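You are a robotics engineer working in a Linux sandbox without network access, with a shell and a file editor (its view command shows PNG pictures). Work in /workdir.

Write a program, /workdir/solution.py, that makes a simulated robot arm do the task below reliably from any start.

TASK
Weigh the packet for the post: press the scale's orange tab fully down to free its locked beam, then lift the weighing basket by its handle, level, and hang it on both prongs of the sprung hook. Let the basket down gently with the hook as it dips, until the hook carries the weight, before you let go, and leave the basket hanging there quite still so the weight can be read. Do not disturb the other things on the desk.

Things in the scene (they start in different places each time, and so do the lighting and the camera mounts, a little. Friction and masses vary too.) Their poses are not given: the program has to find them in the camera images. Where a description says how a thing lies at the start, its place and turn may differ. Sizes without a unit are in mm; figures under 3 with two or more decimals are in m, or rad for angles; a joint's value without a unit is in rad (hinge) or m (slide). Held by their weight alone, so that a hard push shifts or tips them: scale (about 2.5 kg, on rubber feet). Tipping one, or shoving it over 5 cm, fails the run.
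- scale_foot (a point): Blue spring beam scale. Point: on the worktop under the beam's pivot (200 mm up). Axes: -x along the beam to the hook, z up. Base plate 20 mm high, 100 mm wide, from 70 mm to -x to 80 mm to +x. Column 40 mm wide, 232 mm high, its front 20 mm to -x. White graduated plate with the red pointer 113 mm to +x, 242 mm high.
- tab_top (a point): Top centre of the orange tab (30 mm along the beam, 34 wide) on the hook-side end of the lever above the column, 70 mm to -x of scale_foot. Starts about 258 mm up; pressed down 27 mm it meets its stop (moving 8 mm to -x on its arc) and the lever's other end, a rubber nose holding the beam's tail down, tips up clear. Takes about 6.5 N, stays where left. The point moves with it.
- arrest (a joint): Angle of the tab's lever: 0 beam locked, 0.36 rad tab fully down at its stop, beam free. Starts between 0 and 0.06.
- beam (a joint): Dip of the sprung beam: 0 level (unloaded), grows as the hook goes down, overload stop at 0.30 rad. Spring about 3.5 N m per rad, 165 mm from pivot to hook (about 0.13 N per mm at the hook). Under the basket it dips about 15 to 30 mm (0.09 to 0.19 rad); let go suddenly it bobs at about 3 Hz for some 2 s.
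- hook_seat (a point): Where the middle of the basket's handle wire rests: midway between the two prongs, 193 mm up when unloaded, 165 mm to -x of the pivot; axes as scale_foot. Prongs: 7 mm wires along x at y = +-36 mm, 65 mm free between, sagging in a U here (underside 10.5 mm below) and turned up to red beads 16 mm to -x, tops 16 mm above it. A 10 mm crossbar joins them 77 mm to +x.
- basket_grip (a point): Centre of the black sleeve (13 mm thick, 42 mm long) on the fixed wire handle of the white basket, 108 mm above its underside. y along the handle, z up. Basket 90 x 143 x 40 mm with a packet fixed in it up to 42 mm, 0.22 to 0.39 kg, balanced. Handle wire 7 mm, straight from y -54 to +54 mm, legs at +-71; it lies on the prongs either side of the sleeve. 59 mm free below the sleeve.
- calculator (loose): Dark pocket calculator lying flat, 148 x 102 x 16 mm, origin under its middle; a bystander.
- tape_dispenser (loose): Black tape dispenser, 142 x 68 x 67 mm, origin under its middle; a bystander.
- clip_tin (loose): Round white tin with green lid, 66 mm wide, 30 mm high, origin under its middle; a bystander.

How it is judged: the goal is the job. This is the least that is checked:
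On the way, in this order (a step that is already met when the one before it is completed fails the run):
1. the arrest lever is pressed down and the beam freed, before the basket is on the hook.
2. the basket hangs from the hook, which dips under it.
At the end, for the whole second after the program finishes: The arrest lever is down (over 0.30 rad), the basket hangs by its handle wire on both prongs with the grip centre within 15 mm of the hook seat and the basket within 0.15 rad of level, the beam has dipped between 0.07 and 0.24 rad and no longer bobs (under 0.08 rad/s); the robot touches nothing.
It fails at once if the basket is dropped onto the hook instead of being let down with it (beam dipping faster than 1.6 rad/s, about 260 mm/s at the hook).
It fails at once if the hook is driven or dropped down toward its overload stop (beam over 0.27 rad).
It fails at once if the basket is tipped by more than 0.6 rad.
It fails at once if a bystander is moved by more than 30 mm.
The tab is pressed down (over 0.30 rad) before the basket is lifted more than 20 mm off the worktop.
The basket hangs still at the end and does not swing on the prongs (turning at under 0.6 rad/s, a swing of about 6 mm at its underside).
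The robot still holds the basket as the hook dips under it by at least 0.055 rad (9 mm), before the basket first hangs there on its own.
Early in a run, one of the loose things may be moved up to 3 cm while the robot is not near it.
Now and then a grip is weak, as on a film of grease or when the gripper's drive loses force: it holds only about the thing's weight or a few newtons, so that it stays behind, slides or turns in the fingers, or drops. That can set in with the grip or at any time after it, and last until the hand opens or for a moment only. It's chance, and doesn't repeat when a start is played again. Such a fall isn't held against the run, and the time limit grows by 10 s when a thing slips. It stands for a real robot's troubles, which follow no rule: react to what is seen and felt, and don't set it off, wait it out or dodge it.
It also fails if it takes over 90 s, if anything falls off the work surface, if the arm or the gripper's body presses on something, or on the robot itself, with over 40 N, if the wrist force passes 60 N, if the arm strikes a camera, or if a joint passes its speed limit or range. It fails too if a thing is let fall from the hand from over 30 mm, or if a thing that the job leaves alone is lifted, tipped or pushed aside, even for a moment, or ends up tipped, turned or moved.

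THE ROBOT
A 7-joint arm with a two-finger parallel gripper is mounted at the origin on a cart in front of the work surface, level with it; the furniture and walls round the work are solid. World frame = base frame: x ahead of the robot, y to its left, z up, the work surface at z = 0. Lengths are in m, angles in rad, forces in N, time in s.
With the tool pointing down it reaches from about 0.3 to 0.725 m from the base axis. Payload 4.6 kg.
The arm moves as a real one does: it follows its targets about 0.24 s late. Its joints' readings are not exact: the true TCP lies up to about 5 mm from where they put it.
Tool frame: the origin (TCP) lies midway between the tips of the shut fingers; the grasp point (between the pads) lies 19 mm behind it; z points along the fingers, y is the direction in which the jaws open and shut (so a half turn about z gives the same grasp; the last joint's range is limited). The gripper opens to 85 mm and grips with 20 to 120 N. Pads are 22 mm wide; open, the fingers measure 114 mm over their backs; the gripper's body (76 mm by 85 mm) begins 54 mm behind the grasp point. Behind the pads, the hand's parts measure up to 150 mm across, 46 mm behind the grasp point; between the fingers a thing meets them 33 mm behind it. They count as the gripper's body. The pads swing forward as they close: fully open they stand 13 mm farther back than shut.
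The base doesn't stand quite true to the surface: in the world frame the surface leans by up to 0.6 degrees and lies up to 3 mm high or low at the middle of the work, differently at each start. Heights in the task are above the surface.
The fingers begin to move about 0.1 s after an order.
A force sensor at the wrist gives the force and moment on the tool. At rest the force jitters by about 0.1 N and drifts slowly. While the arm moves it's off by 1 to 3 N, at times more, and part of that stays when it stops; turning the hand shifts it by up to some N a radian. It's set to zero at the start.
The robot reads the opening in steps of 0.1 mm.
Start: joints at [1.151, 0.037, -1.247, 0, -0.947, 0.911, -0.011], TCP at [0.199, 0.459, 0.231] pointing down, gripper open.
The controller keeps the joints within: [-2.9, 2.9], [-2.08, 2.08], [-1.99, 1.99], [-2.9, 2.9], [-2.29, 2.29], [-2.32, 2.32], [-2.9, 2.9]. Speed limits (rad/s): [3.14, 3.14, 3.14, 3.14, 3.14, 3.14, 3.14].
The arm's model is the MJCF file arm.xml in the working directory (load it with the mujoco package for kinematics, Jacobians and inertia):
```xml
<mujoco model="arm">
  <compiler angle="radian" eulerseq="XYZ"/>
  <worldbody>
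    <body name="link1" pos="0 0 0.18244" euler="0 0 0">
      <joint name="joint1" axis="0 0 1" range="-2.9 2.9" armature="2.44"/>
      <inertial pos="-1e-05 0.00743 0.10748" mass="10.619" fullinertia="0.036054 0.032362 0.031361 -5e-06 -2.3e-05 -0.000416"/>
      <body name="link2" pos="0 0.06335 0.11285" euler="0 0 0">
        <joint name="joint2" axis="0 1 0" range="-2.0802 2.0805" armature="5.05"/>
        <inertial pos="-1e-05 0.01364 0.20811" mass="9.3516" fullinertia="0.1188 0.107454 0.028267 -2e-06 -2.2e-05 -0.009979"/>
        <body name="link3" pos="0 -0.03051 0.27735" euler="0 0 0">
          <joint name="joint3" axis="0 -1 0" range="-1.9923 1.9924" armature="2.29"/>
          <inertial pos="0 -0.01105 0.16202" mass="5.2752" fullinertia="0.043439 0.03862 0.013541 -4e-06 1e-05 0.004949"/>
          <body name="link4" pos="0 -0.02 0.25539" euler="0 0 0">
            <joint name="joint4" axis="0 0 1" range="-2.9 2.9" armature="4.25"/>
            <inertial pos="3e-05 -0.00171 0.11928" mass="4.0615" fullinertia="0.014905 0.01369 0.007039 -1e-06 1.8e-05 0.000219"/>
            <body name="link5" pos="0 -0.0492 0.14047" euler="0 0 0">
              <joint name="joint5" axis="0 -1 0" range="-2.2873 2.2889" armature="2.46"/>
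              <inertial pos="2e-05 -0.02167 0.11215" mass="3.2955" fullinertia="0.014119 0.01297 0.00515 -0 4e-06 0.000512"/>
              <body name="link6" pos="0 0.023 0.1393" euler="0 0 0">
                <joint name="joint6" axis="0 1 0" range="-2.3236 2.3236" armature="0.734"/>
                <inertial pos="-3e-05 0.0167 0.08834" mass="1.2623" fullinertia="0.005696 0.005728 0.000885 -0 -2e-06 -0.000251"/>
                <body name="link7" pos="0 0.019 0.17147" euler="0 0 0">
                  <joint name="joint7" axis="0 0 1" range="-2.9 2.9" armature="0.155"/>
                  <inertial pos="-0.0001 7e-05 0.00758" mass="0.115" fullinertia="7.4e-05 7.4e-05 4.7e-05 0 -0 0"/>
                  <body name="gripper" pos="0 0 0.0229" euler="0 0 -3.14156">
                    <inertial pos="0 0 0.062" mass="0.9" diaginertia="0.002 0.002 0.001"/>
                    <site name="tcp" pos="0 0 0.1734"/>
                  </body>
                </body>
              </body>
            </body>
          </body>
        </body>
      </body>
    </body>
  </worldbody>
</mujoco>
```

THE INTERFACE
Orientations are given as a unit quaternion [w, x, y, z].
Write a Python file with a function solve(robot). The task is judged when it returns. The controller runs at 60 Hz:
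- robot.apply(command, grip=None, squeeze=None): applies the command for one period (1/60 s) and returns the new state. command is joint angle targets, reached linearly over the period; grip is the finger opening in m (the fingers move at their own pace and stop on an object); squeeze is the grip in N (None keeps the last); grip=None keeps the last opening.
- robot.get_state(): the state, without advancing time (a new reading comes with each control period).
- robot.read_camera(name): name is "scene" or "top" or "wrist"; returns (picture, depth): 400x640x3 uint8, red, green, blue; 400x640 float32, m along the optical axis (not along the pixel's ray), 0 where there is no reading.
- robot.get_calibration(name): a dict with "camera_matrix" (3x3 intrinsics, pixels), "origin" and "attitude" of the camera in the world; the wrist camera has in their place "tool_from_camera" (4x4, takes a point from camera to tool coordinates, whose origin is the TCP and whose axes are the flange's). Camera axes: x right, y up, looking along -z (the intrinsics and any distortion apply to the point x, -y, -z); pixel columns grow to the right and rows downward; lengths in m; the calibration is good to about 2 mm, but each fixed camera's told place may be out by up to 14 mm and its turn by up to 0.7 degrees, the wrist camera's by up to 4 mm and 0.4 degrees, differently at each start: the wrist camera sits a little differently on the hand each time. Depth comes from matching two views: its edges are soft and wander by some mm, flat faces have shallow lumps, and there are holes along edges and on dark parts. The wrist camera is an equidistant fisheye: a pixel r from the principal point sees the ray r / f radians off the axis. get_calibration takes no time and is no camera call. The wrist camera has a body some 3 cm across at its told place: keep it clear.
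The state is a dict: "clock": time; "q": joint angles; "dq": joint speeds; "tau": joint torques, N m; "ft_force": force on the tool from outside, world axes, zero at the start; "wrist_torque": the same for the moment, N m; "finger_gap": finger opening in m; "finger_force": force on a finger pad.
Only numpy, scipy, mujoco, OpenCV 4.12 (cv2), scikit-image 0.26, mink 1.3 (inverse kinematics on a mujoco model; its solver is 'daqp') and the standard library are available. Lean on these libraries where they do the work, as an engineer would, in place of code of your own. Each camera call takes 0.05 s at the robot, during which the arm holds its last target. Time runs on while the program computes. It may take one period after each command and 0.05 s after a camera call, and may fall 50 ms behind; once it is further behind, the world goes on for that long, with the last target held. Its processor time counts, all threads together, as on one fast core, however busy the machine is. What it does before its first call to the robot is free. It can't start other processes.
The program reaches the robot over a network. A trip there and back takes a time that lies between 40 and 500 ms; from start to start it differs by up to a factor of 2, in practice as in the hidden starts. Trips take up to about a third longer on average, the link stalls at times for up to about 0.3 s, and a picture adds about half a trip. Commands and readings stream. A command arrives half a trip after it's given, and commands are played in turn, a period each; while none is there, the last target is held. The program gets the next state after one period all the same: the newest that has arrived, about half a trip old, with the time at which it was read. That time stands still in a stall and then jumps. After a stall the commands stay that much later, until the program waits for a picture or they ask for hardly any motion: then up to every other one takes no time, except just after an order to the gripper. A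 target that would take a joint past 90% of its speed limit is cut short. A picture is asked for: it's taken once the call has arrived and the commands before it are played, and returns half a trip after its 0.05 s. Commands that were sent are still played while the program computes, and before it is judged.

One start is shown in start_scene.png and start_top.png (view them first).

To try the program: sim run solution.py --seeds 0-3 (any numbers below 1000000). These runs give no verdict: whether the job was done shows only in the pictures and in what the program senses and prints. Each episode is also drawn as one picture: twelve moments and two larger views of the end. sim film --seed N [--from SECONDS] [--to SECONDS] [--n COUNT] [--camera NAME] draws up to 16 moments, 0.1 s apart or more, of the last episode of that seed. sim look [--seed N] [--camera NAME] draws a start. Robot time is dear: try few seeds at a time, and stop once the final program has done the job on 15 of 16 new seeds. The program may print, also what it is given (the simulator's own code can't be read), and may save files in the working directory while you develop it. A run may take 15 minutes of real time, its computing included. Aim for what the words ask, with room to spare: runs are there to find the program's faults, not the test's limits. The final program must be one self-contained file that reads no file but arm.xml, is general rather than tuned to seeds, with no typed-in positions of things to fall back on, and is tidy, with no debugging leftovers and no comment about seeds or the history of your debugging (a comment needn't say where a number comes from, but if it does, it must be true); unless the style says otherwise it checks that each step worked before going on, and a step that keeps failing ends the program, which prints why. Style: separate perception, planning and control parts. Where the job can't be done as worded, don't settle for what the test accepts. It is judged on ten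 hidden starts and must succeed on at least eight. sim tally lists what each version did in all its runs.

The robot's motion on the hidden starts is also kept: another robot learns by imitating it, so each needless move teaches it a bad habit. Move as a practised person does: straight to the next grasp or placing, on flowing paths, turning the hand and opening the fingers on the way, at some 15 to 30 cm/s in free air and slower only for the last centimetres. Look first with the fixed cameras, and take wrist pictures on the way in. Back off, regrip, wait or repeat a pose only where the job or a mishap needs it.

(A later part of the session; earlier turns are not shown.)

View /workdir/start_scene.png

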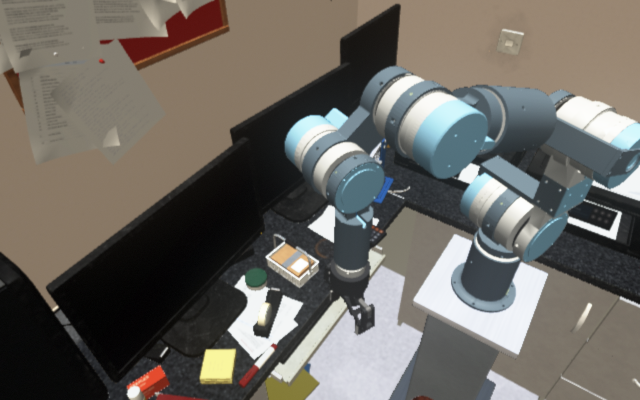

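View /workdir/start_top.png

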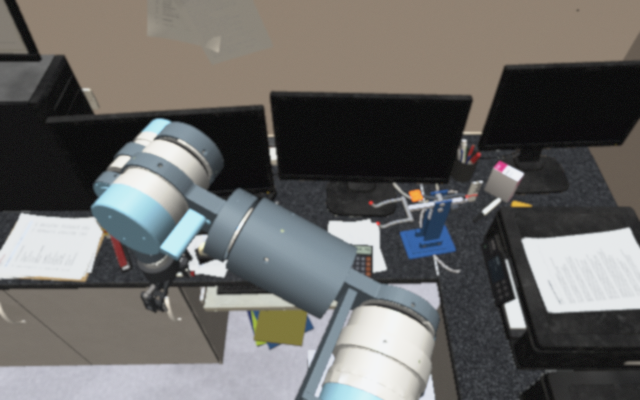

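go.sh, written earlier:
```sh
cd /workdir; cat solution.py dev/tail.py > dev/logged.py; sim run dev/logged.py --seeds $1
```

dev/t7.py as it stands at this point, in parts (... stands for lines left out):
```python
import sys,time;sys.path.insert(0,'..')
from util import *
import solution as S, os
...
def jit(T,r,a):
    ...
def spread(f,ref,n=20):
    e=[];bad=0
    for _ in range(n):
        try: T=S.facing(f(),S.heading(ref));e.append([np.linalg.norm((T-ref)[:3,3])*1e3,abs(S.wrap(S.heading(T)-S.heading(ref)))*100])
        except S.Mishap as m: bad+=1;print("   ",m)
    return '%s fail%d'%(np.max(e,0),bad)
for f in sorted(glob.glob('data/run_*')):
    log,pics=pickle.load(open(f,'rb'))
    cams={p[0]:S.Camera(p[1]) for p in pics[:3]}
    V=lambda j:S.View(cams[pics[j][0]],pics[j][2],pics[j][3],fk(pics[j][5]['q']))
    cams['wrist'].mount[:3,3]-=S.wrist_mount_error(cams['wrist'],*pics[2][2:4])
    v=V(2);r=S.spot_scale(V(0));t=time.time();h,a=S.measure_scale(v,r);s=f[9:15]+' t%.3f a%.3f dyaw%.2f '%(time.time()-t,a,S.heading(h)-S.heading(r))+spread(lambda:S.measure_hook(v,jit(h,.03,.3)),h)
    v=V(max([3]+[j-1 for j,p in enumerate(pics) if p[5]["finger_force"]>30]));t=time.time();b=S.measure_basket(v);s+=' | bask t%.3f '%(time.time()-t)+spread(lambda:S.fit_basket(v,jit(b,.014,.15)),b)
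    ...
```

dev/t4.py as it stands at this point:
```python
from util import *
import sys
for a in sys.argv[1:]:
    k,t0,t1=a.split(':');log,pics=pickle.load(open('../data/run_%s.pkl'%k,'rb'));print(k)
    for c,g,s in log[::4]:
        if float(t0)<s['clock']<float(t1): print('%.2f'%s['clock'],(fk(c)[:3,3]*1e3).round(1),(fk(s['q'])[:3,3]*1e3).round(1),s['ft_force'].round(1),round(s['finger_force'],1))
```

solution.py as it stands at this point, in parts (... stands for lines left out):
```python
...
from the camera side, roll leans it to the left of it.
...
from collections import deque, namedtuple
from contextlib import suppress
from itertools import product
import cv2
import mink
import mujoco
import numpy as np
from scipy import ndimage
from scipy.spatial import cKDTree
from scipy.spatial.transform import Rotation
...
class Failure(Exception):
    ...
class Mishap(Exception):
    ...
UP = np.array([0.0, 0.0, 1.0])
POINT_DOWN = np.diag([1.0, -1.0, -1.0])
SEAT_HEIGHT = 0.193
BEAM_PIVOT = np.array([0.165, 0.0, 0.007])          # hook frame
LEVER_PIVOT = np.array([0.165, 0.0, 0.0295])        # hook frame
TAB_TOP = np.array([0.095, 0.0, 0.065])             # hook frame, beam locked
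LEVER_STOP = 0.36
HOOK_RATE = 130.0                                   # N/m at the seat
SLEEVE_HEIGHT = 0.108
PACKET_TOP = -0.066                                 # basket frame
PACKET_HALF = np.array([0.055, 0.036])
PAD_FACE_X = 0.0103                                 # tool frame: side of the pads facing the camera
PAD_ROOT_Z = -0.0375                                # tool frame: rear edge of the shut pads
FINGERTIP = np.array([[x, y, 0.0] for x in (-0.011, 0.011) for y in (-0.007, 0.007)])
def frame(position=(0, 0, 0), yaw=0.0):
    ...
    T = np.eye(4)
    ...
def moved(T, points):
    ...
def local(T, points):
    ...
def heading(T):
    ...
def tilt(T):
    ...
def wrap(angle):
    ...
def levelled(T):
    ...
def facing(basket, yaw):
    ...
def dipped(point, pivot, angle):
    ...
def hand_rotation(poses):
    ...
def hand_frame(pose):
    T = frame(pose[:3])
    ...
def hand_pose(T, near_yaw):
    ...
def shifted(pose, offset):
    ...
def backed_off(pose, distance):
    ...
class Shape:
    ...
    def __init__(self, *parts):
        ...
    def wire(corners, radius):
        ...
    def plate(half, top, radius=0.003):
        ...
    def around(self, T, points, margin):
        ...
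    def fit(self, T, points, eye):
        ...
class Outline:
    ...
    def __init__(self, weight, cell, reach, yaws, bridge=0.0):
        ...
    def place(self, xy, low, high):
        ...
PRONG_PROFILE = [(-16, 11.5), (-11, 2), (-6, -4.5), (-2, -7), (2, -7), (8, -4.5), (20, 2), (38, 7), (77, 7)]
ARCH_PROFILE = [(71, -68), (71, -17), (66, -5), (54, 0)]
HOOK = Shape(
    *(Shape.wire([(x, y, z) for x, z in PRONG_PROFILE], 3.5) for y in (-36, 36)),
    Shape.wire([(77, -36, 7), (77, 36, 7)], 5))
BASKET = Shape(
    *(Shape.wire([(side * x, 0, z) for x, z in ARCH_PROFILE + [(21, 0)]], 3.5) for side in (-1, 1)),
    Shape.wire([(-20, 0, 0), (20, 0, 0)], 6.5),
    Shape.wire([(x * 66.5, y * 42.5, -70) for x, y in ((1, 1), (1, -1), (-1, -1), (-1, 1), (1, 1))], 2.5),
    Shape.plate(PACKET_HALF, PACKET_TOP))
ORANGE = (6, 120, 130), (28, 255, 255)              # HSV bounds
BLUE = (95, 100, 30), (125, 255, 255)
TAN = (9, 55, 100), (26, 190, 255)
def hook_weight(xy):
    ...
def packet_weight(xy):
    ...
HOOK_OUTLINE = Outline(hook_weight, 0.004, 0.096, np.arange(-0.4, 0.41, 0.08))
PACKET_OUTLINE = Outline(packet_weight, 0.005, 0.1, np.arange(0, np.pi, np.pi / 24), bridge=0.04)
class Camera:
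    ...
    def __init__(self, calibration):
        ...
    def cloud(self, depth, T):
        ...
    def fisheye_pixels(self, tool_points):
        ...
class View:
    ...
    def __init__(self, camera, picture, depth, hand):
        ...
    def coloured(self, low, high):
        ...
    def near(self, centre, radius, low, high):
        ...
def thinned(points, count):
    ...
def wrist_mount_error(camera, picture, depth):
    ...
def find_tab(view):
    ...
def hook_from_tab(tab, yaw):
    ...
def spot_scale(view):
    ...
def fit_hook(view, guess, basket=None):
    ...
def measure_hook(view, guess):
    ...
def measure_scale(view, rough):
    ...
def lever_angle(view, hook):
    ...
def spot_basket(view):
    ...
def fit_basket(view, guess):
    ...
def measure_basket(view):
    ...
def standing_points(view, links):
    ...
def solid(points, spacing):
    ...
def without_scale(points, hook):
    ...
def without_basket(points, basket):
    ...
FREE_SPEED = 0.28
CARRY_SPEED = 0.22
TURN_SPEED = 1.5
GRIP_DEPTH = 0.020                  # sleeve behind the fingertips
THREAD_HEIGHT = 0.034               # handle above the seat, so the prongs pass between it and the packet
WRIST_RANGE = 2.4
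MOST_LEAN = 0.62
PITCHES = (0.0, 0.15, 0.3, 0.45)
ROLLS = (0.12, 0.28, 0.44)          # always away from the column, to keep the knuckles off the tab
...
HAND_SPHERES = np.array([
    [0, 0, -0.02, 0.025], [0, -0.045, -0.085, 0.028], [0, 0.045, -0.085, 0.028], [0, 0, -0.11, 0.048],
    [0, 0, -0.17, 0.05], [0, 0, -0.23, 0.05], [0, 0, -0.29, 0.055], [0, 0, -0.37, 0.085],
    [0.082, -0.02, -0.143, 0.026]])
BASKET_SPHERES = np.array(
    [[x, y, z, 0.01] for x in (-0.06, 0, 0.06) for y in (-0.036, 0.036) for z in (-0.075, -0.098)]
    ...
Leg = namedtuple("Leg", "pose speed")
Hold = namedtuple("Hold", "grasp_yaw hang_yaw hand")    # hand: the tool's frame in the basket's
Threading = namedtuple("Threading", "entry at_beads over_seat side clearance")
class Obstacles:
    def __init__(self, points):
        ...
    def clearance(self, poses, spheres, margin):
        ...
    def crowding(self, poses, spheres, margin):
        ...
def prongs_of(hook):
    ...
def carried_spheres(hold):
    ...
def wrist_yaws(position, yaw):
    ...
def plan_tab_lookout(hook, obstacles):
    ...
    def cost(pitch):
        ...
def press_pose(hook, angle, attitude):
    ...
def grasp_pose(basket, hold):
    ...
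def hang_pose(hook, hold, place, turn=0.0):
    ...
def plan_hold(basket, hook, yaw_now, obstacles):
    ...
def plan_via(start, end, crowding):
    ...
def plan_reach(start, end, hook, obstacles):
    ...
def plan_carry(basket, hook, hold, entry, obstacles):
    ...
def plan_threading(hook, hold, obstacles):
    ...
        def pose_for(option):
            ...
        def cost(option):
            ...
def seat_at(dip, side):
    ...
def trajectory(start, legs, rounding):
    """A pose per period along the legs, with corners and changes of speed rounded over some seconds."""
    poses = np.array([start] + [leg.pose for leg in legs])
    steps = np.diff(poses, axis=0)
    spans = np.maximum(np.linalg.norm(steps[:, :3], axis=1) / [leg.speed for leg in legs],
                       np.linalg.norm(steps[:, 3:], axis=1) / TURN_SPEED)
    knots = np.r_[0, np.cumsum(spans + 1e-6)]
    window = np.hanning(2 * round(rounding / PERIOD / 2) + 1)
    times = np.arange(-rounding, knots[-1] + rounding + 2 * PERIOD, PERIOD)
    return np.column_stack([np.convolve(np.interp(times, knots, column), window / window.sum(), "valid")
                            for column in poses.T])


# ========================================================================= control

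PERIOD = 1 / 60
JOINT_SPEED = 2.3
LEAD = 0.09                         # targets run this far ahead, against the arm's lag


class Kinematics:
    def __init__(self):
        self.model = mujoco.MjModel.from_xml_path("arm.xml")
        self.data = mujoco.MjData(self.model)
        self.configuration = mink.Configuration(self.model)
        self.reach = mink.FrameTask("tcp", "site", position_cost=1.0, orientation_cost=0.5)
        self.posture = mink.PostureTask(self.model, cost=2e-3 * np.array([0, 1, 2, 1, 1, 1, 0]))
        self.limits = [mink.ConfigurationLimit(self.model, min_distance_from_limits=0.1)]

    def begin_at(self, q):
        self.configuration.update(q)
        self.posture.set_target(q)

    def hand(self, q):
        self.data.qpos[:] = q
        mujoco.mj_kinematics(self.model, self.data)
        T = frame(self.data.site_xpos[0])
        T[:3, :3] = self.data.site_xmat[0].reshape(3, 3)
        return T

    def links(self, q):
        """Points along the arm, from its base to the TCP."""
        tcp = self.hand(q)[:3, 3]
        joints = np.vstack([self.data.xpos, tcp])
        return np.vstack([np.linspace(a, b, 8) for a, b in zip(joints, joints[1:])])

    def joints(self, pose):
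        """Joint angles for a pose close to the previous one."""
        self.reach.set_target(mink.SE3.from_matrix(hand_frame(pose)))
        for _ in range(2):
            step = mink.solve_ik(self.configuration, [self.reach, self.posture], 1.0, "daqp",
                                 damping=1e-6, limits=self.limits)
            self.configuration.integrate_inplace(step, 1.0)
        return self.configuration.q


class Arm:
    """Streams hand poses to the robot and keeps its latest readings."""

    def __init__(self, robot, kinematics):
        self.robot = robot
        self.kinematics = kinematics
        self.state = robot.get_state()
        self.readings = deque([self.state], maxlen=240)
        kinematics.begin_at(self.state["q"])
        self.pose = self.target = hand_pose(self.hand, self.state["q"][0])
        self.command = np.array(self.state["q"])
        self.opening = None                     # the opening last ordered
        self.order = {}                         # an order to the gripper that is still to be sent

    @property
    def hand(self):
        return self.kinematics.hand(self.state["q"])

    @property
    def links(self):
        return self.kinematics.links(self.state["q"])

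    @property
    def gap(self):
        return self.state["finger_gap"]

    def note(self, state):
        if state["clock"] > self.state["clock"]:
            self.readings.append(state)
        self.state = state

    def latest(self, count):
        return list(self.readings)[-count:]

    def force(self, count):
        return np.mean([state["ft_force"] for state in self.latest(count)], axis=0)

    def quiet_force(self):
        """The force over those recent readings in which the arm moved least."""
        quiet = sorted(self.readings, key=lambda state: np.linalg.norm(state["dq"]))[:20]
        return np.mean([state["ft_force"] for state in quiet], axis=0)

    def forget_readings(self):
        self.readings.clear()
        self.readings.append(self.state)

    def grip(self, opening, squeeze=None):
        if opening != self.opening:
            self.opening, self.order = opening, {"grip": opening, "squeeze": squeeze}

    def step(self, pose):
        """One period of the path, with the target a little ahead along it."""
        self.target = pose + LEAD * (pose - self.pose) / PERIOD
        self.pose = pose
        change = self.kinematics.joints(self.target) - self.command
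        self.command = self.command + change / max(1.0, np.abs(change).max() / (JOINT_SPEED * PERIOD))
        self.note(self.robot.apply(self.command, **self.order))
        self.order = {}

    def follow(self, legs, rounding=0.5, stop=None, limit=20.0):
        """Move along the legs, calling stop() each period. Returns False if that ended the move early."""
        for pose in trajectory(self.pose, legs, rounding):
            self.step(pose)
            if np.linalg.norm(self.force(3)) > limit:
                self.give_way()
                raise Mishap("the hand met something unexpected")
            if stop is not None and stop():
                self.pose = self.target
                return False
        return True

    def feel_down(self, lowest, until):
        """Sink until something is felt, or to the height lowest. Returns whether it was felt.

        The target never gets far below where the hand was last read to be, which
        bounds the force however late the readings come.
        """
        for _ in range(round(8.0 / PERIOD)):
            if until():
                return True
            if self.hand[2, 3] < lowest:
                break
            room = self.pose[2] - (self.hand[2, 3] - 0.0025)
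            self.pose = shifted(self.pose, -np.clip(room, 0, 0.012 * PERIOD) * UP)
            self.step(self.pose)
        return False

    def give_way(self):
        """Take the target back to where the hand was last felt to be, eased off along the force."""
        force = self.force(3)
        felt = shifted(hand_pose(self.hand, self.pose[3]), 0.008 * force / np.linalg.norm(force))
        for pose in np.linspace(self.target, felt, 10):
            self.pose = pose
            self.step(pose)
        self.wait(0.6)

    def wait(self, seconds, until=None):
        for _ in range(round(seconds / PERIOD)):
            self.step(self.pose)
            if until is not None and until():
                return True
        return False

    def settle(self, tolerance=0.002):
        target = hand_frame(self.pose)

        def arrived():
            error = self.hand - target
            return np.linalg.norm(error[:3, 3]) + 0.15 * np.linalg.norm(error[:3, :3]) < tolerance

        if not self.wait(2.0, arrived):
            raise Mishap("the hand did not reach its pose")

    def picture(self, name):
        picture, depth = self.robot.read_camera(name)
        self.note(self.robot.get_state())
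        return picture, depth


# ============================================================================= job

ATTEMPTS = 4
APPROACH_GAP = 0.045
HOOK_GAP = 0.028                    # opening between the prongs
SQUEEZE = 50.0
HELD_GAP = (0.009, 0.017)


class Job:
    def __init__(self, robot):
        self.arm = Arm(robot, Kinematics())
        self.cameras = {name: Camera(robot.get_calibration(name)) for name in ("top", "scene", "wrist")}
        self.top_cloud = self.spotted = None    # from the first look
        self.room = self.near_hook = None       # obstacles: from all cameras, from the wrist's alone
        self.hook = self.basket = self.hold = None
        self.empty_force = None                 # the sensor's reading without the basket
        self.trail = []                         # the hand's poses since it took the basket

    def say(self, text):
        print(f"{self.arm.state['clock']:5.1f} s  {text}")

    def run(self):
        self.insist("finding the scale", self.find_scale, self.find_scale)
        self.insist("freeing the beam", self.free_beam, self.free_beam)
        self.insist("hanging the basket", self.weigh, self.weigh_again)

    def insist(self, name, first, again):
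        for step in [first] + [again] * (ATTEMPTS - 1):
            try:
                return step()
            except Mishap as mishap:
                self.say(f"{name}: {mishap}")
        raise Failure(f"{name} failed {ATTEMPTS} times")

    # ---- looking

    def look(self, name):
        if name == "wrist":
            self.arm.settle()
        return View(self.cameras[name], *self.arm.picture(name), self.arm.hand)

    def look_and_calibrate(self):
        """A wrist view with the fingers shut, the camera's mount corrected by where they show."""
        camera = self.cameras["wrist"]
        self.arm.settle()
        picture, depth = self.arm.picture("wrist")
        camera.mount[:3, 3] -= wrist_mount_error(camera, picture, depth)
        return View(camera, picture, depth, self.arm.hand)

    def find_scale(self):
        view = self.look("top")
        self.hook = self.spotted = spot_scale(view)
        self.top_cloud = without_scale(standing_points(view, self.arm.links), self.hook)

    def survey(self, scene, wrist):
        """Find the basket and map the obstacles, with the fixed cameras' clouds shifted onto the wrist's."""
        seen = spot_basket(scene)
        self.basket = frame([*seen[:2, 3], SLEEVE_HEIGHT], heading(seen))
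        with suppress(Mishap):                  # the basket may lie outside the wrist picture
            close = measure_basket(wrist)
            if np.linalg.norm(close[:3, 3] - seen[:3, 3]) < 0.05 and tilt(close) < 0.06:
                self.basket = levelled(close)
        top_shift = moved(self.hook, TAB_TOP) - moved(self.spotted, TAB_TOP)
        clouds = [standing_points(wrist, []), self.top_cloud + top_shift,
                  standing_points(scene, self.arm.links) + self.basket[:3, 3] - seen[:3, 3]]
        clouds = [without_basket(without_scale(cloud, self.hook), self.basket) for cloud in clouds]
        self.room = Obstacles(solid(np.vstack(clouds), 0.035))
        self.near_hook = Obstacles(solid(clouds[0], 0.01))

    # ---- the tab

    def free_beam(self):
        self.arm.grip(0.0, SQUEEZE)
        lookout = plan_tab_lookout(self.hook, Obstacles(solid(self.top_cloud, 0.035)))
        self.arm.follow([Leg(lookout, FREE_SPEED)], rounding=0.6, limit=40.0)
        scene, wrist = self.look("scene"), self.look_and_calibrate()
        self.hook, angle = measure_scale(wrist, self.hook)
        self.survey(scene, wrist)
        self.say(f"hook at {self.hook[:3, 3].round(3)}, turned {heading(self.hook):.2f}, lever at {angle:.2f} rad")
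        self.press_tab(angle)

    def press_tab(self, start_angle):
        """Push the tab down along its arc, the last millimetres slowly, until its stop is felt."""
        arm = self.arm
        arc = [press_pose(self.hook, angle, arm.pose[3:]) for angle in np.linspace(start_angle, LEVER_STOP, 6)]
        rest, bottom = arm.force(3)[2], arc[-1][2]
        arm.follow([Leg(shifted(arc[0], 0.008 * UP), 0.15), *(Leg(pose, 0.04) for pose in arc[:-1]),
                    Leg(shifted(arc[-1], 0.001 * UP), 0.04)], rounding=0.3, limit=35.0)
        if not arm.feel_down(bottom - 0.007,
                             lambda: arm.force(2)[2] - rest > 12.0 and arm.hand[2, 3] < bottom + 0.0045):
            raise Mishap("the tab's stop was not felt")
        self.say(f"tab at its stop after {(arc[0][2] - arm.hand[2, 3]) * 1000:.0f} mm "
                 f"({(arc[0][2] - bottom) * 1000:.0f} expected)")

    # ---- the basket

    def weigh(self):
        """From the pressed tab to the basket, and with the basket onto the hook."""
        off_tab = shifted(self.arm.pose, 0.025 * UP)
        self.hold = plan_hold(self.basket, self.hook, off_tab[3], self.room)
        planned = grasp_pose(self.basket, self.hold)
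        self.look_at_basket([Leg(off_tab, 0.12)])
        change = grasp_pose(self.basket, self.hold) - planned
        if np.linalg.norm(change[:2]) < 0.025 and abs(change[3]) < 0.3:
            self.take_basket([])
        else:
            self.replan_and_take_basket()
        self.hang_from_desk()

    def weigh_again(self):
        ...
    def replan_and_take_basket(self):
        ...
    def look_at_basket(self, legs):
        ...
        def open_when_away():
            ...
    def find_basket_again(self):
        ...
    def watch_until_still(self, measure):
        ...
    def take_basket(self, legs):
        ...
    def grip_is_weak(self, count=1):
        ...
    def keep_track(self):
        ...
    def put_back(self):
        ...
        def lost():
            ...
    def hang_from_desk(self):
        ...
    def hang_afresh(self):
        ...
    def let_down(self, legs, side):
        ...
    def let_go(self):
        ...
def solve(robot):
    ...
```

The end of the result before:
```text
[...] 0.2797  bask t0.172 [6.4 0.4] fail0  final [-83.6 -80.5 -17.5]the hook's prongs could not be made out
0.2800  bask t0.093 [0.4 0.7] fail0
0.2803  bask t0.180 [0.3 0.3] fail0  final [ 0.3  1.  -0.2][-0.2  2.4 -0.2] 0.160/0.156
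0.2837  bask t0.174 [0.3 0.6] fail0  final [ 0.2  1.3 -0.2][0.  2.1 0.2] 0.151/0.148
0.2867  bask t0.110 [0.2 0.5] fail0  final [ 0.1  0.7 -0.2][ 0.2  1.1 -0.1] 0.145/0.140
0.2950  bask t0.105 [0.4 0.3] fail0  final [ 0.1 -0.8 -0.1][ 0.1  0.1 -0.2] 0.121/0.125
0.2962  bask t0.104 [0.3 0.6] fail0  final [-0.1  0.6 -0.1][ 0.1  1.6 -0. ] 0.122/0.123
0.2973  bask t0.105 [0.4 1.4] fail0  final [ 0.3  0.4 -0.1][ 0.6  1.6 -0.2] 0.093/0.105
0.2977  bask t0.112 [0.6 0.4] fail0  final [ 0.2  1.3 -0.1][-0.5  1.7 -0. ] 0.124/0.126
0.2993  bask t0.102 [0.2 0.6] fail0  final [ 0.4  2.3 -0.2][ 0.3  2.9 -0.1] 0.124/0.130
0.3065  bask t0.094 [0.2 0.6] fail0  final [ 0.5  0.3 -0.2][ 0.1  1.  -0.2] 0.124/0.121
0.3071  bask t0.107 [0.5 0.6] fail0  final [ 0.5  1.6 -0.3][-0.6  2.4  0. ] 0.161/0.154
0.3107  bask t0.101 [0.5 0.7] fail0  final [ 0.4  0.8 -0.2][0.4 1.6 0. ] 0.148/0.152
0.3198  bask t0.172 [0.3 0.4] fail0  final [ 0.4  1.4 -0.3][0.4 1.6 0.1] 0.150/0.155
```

```bash
cd /workdir; awk 'length>120' solution.py; sim run solution.py --seeds 2000-2007
```

```text
seed 2000: ran (21.36 s, 0.8 s of it while the program computed)
  peaks (forces smoothed over 0.04 s; joint_speed as a share of its limit): {'wrist_N': 17.56, 'joint_speed': 0.51}
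  printed:
      3.8 s  hook at [ 0.537 -0.059  0.193], turned -1.65, lever at -0.03 rad
      8.0 s  tab at its stop after 34 mm (27 expected)
     10.6 s  basket at [0.511 0.202 0.106], hand turned and leaning [1.53 0.29 0.12]
     15.0 s  before the hook, the basket is 0.8 mm and 0.00 rad off its place in the hand
     18.1 s  the hook carries the basket, 25.5 mm down
     20.0 s  the basket hangs still, 0.9 mm off the seat and 0.013 rad off level, 25.6 mm down with the beam at 0.17 rad
seed 2001: ran (19.84 s, 0.93 s of it while the program computed)
  peaks (forces smoothed over 0.04 s; joint_speed as a share of its limit): {'wrist_N': 23.8, 'joint_speed': 0.27}
  printed:
      4.0 s  hook at [0.458 0.014 0.19 ], turned -1.24, lever at 0.04 rad
      6.5 s  tab at its stop after 23 mm (22 expected)
      8.8 s  basket at [0.541 0.184 0.101], hand turned and leaning [0.87 0.29 0.12]
     13.0 s  before the hook, the basket is 0.9 mm and 0.00 rad off its place in the hand
     16.1 s  the hook carries the basket, 14.6 mm down
     18.4 s  the basket hangs still, 1.3 mm off the seat and 0.009 rad off level, 16.3 mm down with the beam at 0.11 rad
seed 2002: ran (19.84 s, 1.05 s of it while the program computed)
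  peaks (forces smoothed over 0.04 s; joint_speed as a share of its limit): {'wrist_N': 17.6, 'joint_speed': 0.47}
  printed:
      4.1 s  hook at [0.543 0.005 0.191], turned -1.63, lever at -0.01 rad
      7.0 s  tab at its stop after 26 mm (25 expected)
      9.2 s  basket at [0.513 0.196 0.105], hand turned and leaning [0.84 0.3  0.11]
     13.0 s  before the hook, the basket is 0.5 mm and 0.00 rad off its place in the hand
     16.4 s  the hook carries the basket, 26.1 mm down
     18.5 s  the basket hangs still, 1.8 mm off the seat and 0.010 rad off level, 25.6 mm down with the beam at 0.16 rad
seed 2003: ran (19.5 s, 0.82 s of it while the program computed)
  peaks (forces smoothed over 0.04 s; joint_speed as a share of its limit): {'wrist_N': 21.18, 'joint_speed': 0.23}
  printed:
      3.8 s  hook at [ 0.485 -0.006  0.19 ], turned -1.64, lever at 0.05 rad
      6.3 s  tab at its stop after 23 mm (21 expected)
      8.8 s  basket at [0.422 0.265 0.102], hand turned and leaning [0.12 0.01 0.12]
     12.7 s  before the hook, the basket is 1.5 mm and 0.01 rad off its place in the hand
     16.1 s  the hook carries the basket, 24.7 mm down
     18.2 s  the basket hangs still, 2.2 mm off the seat and 0.011 rad off level, 24.6 mm down with the beam at 0.16 rad
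seed 2004: ran (19.16 s, 0.27 s of it while the program computed)
  peaks (forces smoothed over 0.04 s; joint_speed as a share of its limit): {'wrist_N': 19.75, 'joint_speed': 0.25}
  printed:
      3.3 s  hook at [0.455 0.023 0.193], turned -1.68, lever at 0.03 rad
      6.3 s  tab at its stop after 23 mm (22 expected)
      8.7 s  basket at [0.482 0.236 0.106], hand turned and leaning [-0.07  0.3   0.12]
     12.3 s  before the hook, the basket is 0.8 mm and 0.01 rad off its place in the hand
     15.8 s  the hook carries the basket, 18.7 mm down
     17.8 s  the basket hangs still, 1.9 mm off the seat and 0.006 rad off level, 19.2 mm down with the beam at 0.12 rad
seed 2005: ran (20.97 s, 0.63 s of it while the program computed)
  peaks (forces smoothed over 0.04 s; joint_speed as a share of its limit): {'wrist_N': 19.66, 'joint_speed': 0.64}
  printed:
      4.0 s  hook at [ 0.409 -0.124  0.187], turned -1.03, lever at -0.00 rad
      6.7 s  tab at its stop after 24 mm (24 expected)
      9.5 s  basket at [0.502 0.145 0.104], hand turned and leaning [-0.42  0.3   0.12]
     13.9 s  before the hook, the basket is 1.1 mm and 0.00 rad off its place in the hand
     17.3 s  the hook carries the basket, 21.3 mm down
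     19.6 s  the basket hangs still, 1.2 mm off the seat and 0.013 rad off level, 22.6 mm down with the beam at 0.14 rad
seed 2006: ran (20.95 s, 0.36 s of it while the program computed)
  peaks (forces smoothed over 0.04 s; joint_speed as a share of its limit): {'wrist_N': 17.71, 'joint_speed': 0.26}
  printed:
      3.9 s  hook at [ 0.524 -0.042  0.189], turned -1.55, lever at 0.02 rad
      6.7 s  tab at its stop after 26 mm (23 expected)
      9.7 s  basket at [0.438 0.297 0.102], hand turned and leaning [0.28 0.15 0.12]
     14.0 s  before the hook, the basket is 0.7 mm and 0.00 rad off its place in the hand
     17.4 s  the hook carries the basket, 20.9 mm down
     19.6 s  the basket hangs still, 1.7 mm off the seat and 0.007 rad off level, 22.4 mm down with the beam at 0.14 rad
seed 2007: ran (20.47 s, 0.68 s of it while the program computed)
  peaks (forces smoothed over 0.04 s; joint_speed as a share of its limit): {'wrist_N': 23.08, 'joint_speed': 0.23}
  printed:
      4.0 s  hook at [ 0.462 -0.104  0.189], turned -1.22, lever at 0.01 rad
      6.5 s  tab at its stop after 24 mm (24 expected)
      9.0 s  basket at [0.51  0.157 0.105], hand turned and leaning [0.62 0.15 0.12]
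     13.1 s  before the hook, the basket is 0.9 mm and 0.00 rad off its place in the hand
     16.9 s  the hook carries the basket, 25.3 mm down
     19.0 s  the basket hangs still, 1.8 mm off the seat and 0.008 rad off level, 25.6 mm down with the beam at 0.16 rad
seed 2000 drawn, picture: /workdir/pics/film_43_2000.png
seed 2001 drawn, picture: /workdir/pics/film_43_2001.png
seed 2002 drawn, picture: /workdir/pics/film_43_2002.png
seed 2003 drawn, picture: /workdir/pics/film_43_2003.png
seed 2004 drawn, picture: /workdir/pics/film_43_2004.png
seed 2005 drawn, picture: /workdir/pics/film_43_2005.png
seed 2006 drawn, picture: /workdir/pics/film_43_2006.png
seed 2007 drawn, picture: /workdir/pics/film_43_2007.png
8 run
```

```bash
cd /workdir; sim film --seed 2000 --from 4.4 --to 8.2 --n 8 --camera wrist; bash dev/go.sh 2000 | tee /tmp/o; k=$(grep -o 'log .*' /tmp/o | cut -c5-); cd dev; python t4.py $k:4.5:8.6; cat > t11.py <<'E'
exec(open('t7.py').read().split("for f in")[0])
for f in sorted(glob.glob('data/run_*'),key=os.path.getmtime):
    log,pics=pickle.load(open(f,'rb'))
    cams={p[0]:S.Camera(p[1]) for p in pics[:3]}
    V=lambda j:S.View(cams[pics[j][0]],pics[j][2],pics[j][3],fk(pics[j][5]['q']))
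    e=S.wrist_mount_error(cams['wrist'],*pics[2][2:4]);cams['wrist'].mount[:3,3]-=e;v=V(2)
    h,a=S.measure_scale(v,S.spot_scale(V(0)));tab=np.median(S.find_tab(v),0);p=S.hand_pose(v.hand,0)
    t=np.array([l[2]['clock'] for l in log]);F=np.array([l[2]['ft_force'][2] for l in log]);z=np.array([fk(l[2]['q'])[2,3] for l in log]);m=t>pics[2][5]['clock']
    i=np.argmax(m&(F>4));j=np.argmax(m&(F>12.3)&(z<z[i]-.015))
    print(f[9:15],e*1e3,'pitch %.2f ang %.3f tab-hook %.1f  touch-pred %.1f  stop-pred %.1f'%(p[4],a,(tab[2]-h[2,3])*1e3,(z[i]-S.press_pose(h,a,p[3:])[2])*1e3,(z[j]-S.press_pose(h,.36,p[3:])[2])*1e3))
save('s',cv2.resize(pics[2][2][150:350,220:480],None,fx=4,fy=4))
E
python t11.py
```

View /workdir/pics/s.png

```text
picture: /workdir/pics/part_2_2000.png
seed 2000: ran (21.42 s, 0.59 s of it while the program computed)
  peaks (forces smoothed over 0.04 s; joint_speed as a share of its limit): {'wrist_N': 17.44, 'joint_speed': 0.51}
  printed:
      3.6 s  hook at [ 0.537 -0.059  0.193], turned -1.64, lever at -0.03 rad
      7.5 s  tab at its stop after 33 mm (27 expected)
     10.2 s  basket at [0.511 0.202 0.106], hand turned and leaning [1.53 0.3  0.12]
     14.4 s  before the hook, the basket is 0.5 mm and 0.00 rad off its place in the hand
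     18.1 s  the hook carries the basket, 26.7 mm down
     20.0 s  the basket hangs still, 1.1 mm off the seat and 0.012 rad off level, 25.8 mm down with the beam at 0.17 rad
    log 0.3090
seed 2000 drawn, picture: /workdir/pics/film_44_2000.png
1 run
0.3090
4.57 [ 530.2 -152.6  259.5] [ 528.6 -152.3  274. ] [ 0.5 -0.4 -0.2] 0.0
4.63 [ 530.4 -151.   257.2] [ 529.9 -153.8  270.3] [ 0.8 -1.2  0.1] 0.0
4.69 [ 530.5 -149.7  254.9] [ 530.2 -154.2  267.7] [ 0.8 -0.2  0. ] 0.0
4.78 [ 530.5 -148.5  252.5] [ 530.2 -154.   264.3] [ 0.3 -0.4  0.1] 0.0
4.83 [ 530.6 -147.4  250.1] [ 530.4 -153.2  262.1] [ 0.9 -0.3  0.5] 0.0
4.90 [ 530.7 -146.5  247.6] [ 530.5 -151.9  259.4] [ 0.6 -0.2  0.2] 0.0
4.97 [ 530.8 -145.6  245.1] [ 530.6 -150.7  256.9] [-0.  -0.1 -0.5] 0.0
5.03 [ 530.8 -144.8  242.5] [ 530.6 -149.7  254.6] [-1.  -2.4  2.1] 1.6
5.11 [ 530.9 -144.   240. ] [ 530.9 -149.1  252.3] [-1.2 -3.5  6.5] 3.4
5.17 [ 530.9 -143.2  237.7] [ 531.  -148.   250.1] [-2.4 -2.6  6.6] 3.6
5.23 [ 530.9 -143.   236.8] [ 531.1 -147.   248. ] [-2.1 -2.8  6.5] 3.5
5.29 [ 530.9 -143.1  237.3] [ 531.2 -146.2  245.8] [-1.6 -2.3  7.1] 3.4
5.37 [ 530.9 -143.3  237.8] [ 531.2 -145.2  243. ] [-1.4 -2.3  7.3] 3.4
5.43 [ 530.9 -143.3  237.8] [ 531.2 -144.5  240.9] [-1.1 -2.9  7.3] 3.3
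5.51 [ 530.9 -143.3  237.4] [ 531.2 -144.1  239.4] [-1.  -3.2  6.8] 3.3
5.58 [ 530.9 -143.3  236.6] [ 531.2 -143.9  238.8] [-1.3 -3.2  6.7] 3.3
5.63 [ 530.9 -143.3  236.2] [ 531.3 -143.9  238.6] [-1.3 -3.3  6.8] 3.3
5.70 [ 530.9 -143.3  236. ] [ 531.3 -143.8  238.4] [-1.6 -3.   6.6] 3.2
5.76 [ 530.9 -143.3  235.6] [ 531.3 -143.8  238.1] [-1.6 -2.8  7.1] 3.2
5.83 [ 530.9 -143.3  235.2] [ 531.3 -143.8  237.6] [-1.3 -2.5  7. ] 3.0
5.89 [ 530.9 -143.3  234.8] [ 531.3 -143.7  237.3] [-1.1 -2.4  7.1] 3.1
5.97 [ 530.9 -143.3  234.5] [ 531.3 -143.7  236.9] [-1.3 -2.1  6.9] 3.1
6.03 [ 530.9 -143.3  234.2] [ 531.3 -143.7  236.6] [-1.4 -1.6  7.4] 3.1
6.08 [ 530.9 -143.3  233.9] [ 531.3 -143.7  236.4] [-1.3 -1.2  7.1] 3.0
6.17 [ 530.9 -143.3  233.6] [ 531.3 -143.7  236. ] [-1.3 -1.2  7.1] 3.1
6.23 [ 530.9 -143.3  233.2] [ 531.3 -143.6  235.7] [-1.2 -1.   7.3] 3.2
6.31 [ 530.9 -143.3  232.9] [ 531.3 -143.6  235.3] [-1.2 -1.   7.1] 3.3
6.37 [ 530.9 -143.3  232.7] [ 531.3 -143.6  235.1] [-1.3 -0.4  7.4] 3.3
6.43 [ 530.9 -143.3  232.4] [ 531.3 -143.6  234.8] [-1.2 -0.1  7.4] 3.2
6.50 [ 530.9 -143.3  232.1] [ 531.3 -143.6  234.5] [-1.1  0.3  7.6] 3.4
6.57 [ 530.9 -143.3  231.8] [ 531.3 -143.6  234.2] [-1.5  0.4  7.3] 3.2
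6.62 [ 530.9 -143.3  231.6] [ 531.3 -143.5  234. ] [-1.2  0.2  7.6] 3.4
6.69 [ 530.9 -143.3  231.3] [ 531.3 -143.5  233.7] [-1.6  0.5  7.2] 3.3
6.76 [ 530.9 -143.3  231. ] [ 531.3 -143.5  233.5] [-1.2  0.5  7.3] 3.3
6.83 [ 530.9 -143.3  230.7] [ 531.3 -143.5  233.2] [-1.   0.6  7.3] 3.4
6.90 [ 530.9 -143.3  230.5] [ 531.3 -143.5  232.9] [-1.2  1.   7.5] 3.4
6.97 [ 530.9 -143.3  230.2] [ 531.3 -143.5  232.6] [-1.   1.4  7.7] 3.5
7.03 [ 530.9 -143.3  229.9] [ 531.3 -143.5  232.4] [-1.   1.1  7.7] 3.5
7.10 [ 530.9 -143.3  229.6] [ 531.3 -143.5  232.1] [-0.9  1.4  7.5] 3.5
7.17 [ 530.9 -143.3  229.4] [ 531.3 -143.4  231.8] [-0.8  1.6  7.6] 3.5
7.23 [ 530.9 -143.3  229.1] [ 531.3 -143.4  231.5] [-0.9  1.7  7.5] 3.4
7.30 [ 530.9 -143.3  228.8] [ 531.3 -143.4  231.2] [-0.8  2.1  7.4] 3.4
7.37 [ 530.9 -143.3  228.5] [ 531.3 -143.4  231. ] [-1.6  2.2  8.9] 4.2
7.42 [ 530.9 -143.3  228.4] [ 531.4 -143.4  230.9] [-1.5  2.6 10.4] 4.8
7.50 [ 530.9 -143.3  228.3] [ 531.5 -143.4  230.7] [-1.4  2.8 11.9] 5.6
7.62 [ 530.9 -143.3  228.2] [ 531.6 -143.4  230.5] [-2.6  3.7 14.8] 6.7
7.70 [ 530.9 -143.3  228.8] [ 531.7 -143.4  230.4] [-3.   4.2 15.9] 7.5
7.75 [ 530.9 -143.3  231.1] [ 531.7 -143.4  230.3] [-3.3  4.  16.1] 7.7
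7.83 [ 530.9 -143.3  236.1] [ 531.7 -143.4  230.3] [-3.2  4.4 16.5] 8.1
7.88 [ 530.8 -142.3  243. ] [ 531.7 -143.4  230.3] [-3.4  4.4 16.6] 8.1
7.96 [ 530.5 -137.5  249.4] [ 531.5 -143.4  230.3] [-1.7  3.1 14. ] 7.2
8.03 [ 529.6 -126.8  253.2] [ 530.6 -143.1  231.4] [ 1.4 -2.9 -1.2] 1.5
8.09 [ 528.3 -110.3  253.7] [ 530.1 -142.7  233.7] [ 0.1 -0.7 -0.3] 0.0
8.16 [526.7 -90.4 252.4] [ 529.9 -141.5  238.4] [-0.6 -1.5 -0.1] 0.0
8.22 [525.1 -70.  251. ] [ 530.1 -137.6  243.7] [-0.5 -1.   0.4] 0.0
8.28 [523.5 -50.8 250.1] [ 530.3 -131.1  247.4] [ 0.7 -0.7  0.6] 0.0
8.35 [522.  -32.2 249.4] [ 530.1 -119.9  250.2] [ 0.3  0.1 -0.3] 0.0
8.43 [520.6 -13.8 248.1] [ 528.9 -103.1  251.6] [1.7 1.  0.2] 0.0
8.48 [519.1   4.1 244.9] [527.5 -88.1 251.5] [ 0.7 -0.5 -0.4] 0.0
8.56 [517.7  21.4 239.1] [526.1 -68.  251.1] [ 2.3 -1.  -0.7] 0.0
0.2800 [-3.3  1.8 -0.9] pitch 0.00 ang 0.002 tab-hook 64.6  touch-pred -0.9  stop-pred -2.3
0.2803 [-2.6 -2.2 -0.7] pitch -0.00 ang 0.002 tab-hook 64.7  touch-pred -0.5  stop-pred -0.5
0.2993 [-4.3  1.   0.5] pitch 0.00 ang -0.002 tab-hook 64.9  touch-pred -1.1  stop-pred -1.2
0.3107 [1.7 1.4 1.5] pitch -0.00 ang 0.014 tab-hook 63.8  touch-pred -1.9  stop-pred -1.8
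0.2950 [-0.6  0.6 -1.9] pitch -0.00 ang 0.042 tab-hook 61.8  touch-pred -0.6  stop-pred -0.9
0.2797 [-0.   0.4  2.7] pitch 0.45 ang 0.014 tab-hook 63.9  touch-pred -2.0  stop-pred -1.0
0.2973 [-1.1 -0.8 -0.7] pitch -0.00 ang 0.018 tab-hook 63.6  touch-pred -0.6  stop-pred -1.4
0.3065 [-1.9 -1.  -1.1] pitch -0.00 ang 0.018 tab-hook 63.5  touch-pred -1.1  stop-pred 0.2
0.2867 [-0.8  0.6 -1.5] pitch -0.00 ang 0.006 tab-hook 64.5  touch-pred -0.2  stop-pred 0.8
0.2750 [ 0.8  0.4 -1.7] pitch -0.00 ang -0.006 tab-hook 65.2  touch-pred -0.8  stop-pred 2.7
0.2837 [-2.3  0.8  0.7] pitch -0.00 ang 0.034 tab-hook 62.5  touch-pred -0.6  stop-pred -1.0
0.3071 [-1.3  0.6 -3.9] pitch -0.00 ang 0.002 tab-hook 64.6  touch-pred -0.9  stop-pred 0.7
0.2977 [ 2.  -2.6  1.5] pitch 0.15 ang 0.030 tab-hook 62.7  touch-pred -1.0  stop-pred -1.6
0.2962 [-2.8 -2.  -0.5] pitch -0.00 ang 0.026 tab-hook 62.9  touch-pred -2.7  stop-pred -1.8
0.3198 [ 2.   1.  -2.5] pitch 0.30 ang 0.010 tab-hook 64.1  touch-pred -2.1  stop-pred -2.3
0.3090 [-1.  -0.4 -1.3] pitch 0.30 ang -0.034 tab-hook 67.4  touch-pred -10.5  stop-pred -6.3
```

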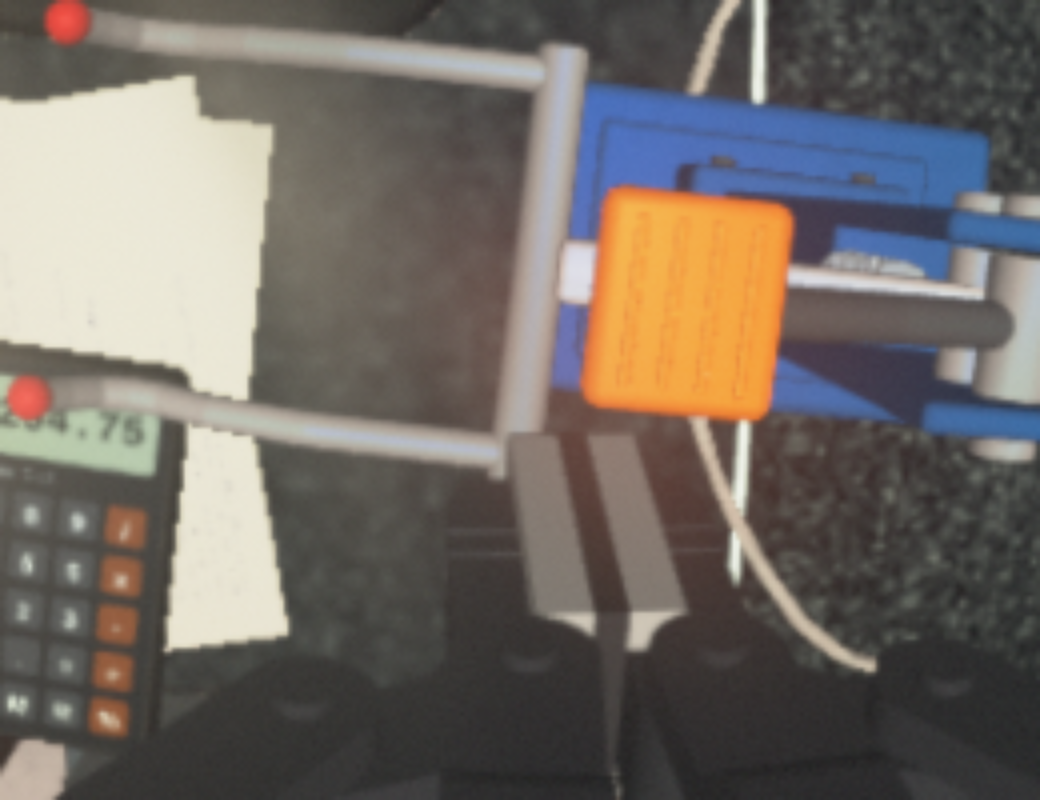

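```bash
cd /workdir/dev; cat > t12.py <<'E'
exec(open('t7.py').read().split("for f in")[0])
for k in ('0.3090','0.3198'):
  log,pics=pickle.load(open('data/run_%s.pkl'%k,'rb'))
  cams={p[0]:S.Camera(p[1]) for p in pics[:3]}
  V=lambda j:S.View(cams[pics[j][0]],pics[j][2],pics[j][3],fk(pics[j][5]['q']))
  cams['wrist'].mount[:3,3]-=S.wrist_mount_error(cams['wrist'],*pics[2][2:4])
  h,a=S.measure_scale(V(2),S.spot_scale(V(0)))
  for j in range(2,len(pics)):
    v=V(j);m=v.near((.48,.05),.08,-.015,.012)&v.smooth;s='%d t=%.1f desk %.1f'%(j,pics[j][5]['clock'],np.median(v.points[m][:,2])*1e3 if m.any() else np.nan)
    print(s,'moved',(fk(pics[j][5]['q'])-fk(pics[j][4]['q']))[:3,3]*1e3,end=' ')
    try: print('tab',np.median(S.find_tab(v),0)*1e3,end=' ');print('hook',S.measure_hook(v,h)[:3,3]*1e3,end='')
    except S.Mishap: pass
    print()
  if k=='0.3090':
    v=V(2);m=v.near(h[:3,3],.16,.17,.28)&v.smooth;P=S.local(h,v.points[m]);c=pics[2][2][m];q=abs(P[:,1])<.045
    save('s',np.hstack([scat(P[q],c[q],(0,2),(-.03,.16,-.02,.09)),scat(P[q],c[q],(1,2),(-.05,.05,-.02,.09))]))
E
python t12.py
```

View /workdir/pics/s.png

View /workdir/pics/part_2_2000.png

```text
2 t=3.6 desk 0.3 moved [ 0.5 -0.7  0.2] tab [ 529.2 -151.9  260.6] hook [536.8 -58.6 193.2]
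3 t=10.2 desk -0.2 moved [-0.1  0.5 -0.6] 
4 t=14.4 desk -1.6 moved [ 0.1 -0.3 -0.2] tab [ 550.  -119.7  232.1] hook [556.  -35.2 193.4]
5 t=19.8 desk 0.3 moved [-0.9  0.1  0.9] tab [ 549.3 -120.5  232.9] 
6 t=20.0 desk 0.0 moved [-0.  -0.   0.3] tab [ 549.7 -120.4  232.8] 
2 t=3.7 desk -1.5 moved [ 0.5 -0.6  0.2] tab [ 518.5 -168.   251.9] hook [500.3 -75.4 187.9]
3 t=8.9 desk -3.3 moved [ 0.1  0.7 -0.2] 
4 t=10.6 desk -3.9 moved [-0.1 -0.1  0.1] 
5 t=14.6 desk -3.5 moved [ 0.2 -0.7 -0.2] tab [ 516.1 -153.3  222.4] hook [499.7 -74.  187. ]
6 t=20.1 desk -2.2 moved [-0.5  0.1  1.1] tab [ 518.2 -158.5  225. ] 
7 t=20.2 desk -2.3 moved [ 0.1 -0.   0.3] tab [ 518.5 -158.5  224.7]
```

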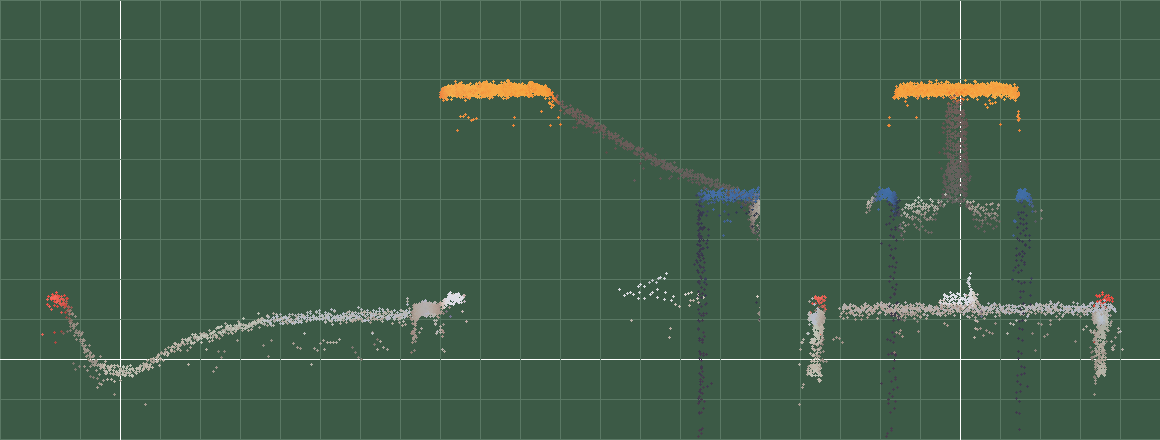

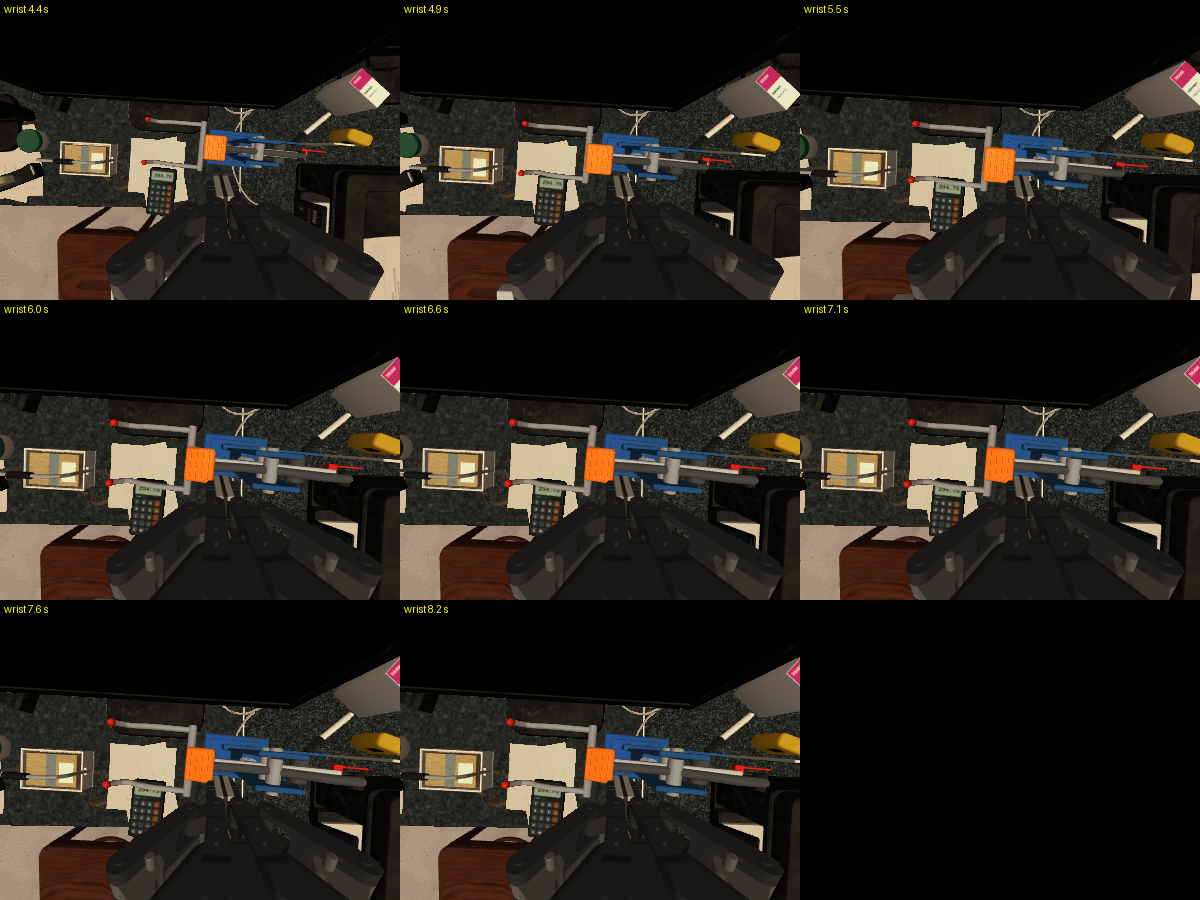

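```bash
cd /workdir; python - <<'E'
s=open('solution.py').read()
def rep(a,b):
    global s
    assert s.count(a)==1,a
    s=s.replace(a,b)
def between(a,b,new):
    global s
    i=s.index(a);j=s.index(b,i) if b else len(s);s=s[:i]+new+s[j:]
rep("        self.press_tab(angle)\n","        if angle < LEVER_STOP - 0.015:\n            self.press_tab(angle)\n")
between("    def press_tab(","    # ---- the basket",'''    def press_tab(self, start_angle):
        """Push the tab down along its arc, the last millimetres slowly, until its stop is felt.

        Both the tab and its stop must be felt where they were seen, or the scale may have been moved.
        """
        arm = self.arm
        arc = [press_pose(self.hook, angle, arm.pose[3:]) for angle in np.linspace(start_angle, LEVER_STOP, 6)]
        top, bottom, rest = arc[0][2], arc[-1][2], arm.force(3)[2]

        def missed():
            return arm.hand[2, 3] < top - 0.006 and arm.force(1)[2] - rest < 2.5

        def at_stop():
            return arm.hand[2, 3] < bottom + 0.0045 and arm.force(2)[2] - rest > 12.0

        legs = [Leg(shifted(arc[0], 0.008 * UP), 0.15), *(Leg(pose, 0.04) for pose in arc[:-1]),
                Leg(shifted(arc[-1], 0.001 * UP), 0.04)]
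        if arm.follow(legs, rounding=0.3, stop=missed, limit=35.0):
            arm.feel_down(bottom - 0.0045, lambda: at_stop() or missed())
        if not at_stop():
            raise Mishap("the tab or its stop was not felt where it was seen")
        self.say(f"tab at its stop after {(top - arm.hand[2, 3]) * 1000:.0f} mm ({(top - bottom) * 1000:.0f} expected)")

''')
rep("        off_tab = shifted(self.arm.pose, 0.025 * UP)\n","        off_tab = shifted(self.arm.pose, max(0.0, moved(self.hook, TAB_TOP)[2] - self.arm.pose[2]) * UP)\n")
open('solution.py','w').write(s)
E
awk 'length>120' solution.py; sim film --seed 2000 --from 3.2 --to 4.7 --n 16 --camera wrist; bash dev/go.sh 2000;  bash dev/go.sh 21; bash dev/go.sh 25
```

```text
picture: /workdir/pics/part_3_2000.png
seed 2000: stopped at 11.41 s: the force at the wrist passed 60 N (11.41 s, 0.32 s of it while the program computed)
  peaks (forces smoothed over 0.04 s; joint_speed as a share of its limit): {'wrist_N': 60.05, 'joint_speed': 0.27}
  printed:
      3.6 s  hook at [ 0.536 -0.05   0.193], turned -1.65, lever at -0.03 rad
      6.0 s  tab at its stop after 27 mm (27 expected)
      8.4 s  basket at [0.503 0.203 0.105], hand turned and leaning [1.53 0.29 0.12]
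     10.5 s  hanging the basket: the grip has gone weak
seed 2000 drawn, picture: /workdir/pics/film_45_2000.png
1 run
seed 21: ran (20.74 s, 0.48 s of it while the program computed)
  peaks (forces smoothed over 0.04 s; joint_speed as a share of its limit): {'wrist_N': 17.65, 'joint_speed': 0.46}
  printed:
      3.6 s  hook at [ 0.518 -0.043  0.193], turned -2.04, lever at -0.00 rad
      5.7 s  tab at its stop after 22 mm (24 expected)
      8.2 s  basket at [0.495 0.201 0.106], hand turned and leaning [0.82 0.29 0.12]
     12.3 s  before the hook, the basket is 1.3 mm and 0.00 rad off its place in the hand
     17.1 s  the hook carries the basket, 21.0 mm down
     19.3 s  the basket hangs still, 2.0 mm off the seat and 0.013 rad off level, 23.4 mm down with the beam at 0.16 rad
    log 0.2750
seed 21 drawn, picture: /workdir/pics/film_46_21.png
1 run
seed 25: ran (18.82 s, 0.53 s of it while the program computed)
  peaks (forces smoothed over 0.04 s; joint_speed as a share of its limit): {'wrist_N': 20.68, 'joint_speed': 0.55}
  printed:
      3.6 s  hook at [ 0.478 -0.073  0.192], turned -1.29, lever at 0.03 rad
      6.1 s  tab at its stop after 24 mm (23 expected)
      8.8 s  basket at [0.499 0.125 0.105], hand turned and leaning [-0.6  -0.01  0.12]
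     12.6 s  before the hook, the basket is 0.5 mm and 0.01 rad off its place in the hand
     15.4 s  the hook carries the basket, 19.7 mm down
     17.4 s  the basket hangs still, 1.5 mm off the seat and 0.011 rad off level, 20.1 mm down with the beam at 0.12 rad
    log 0.2962
seed 25 drawn, picture: /workdir/pics/film_47_25.png
1 run
```

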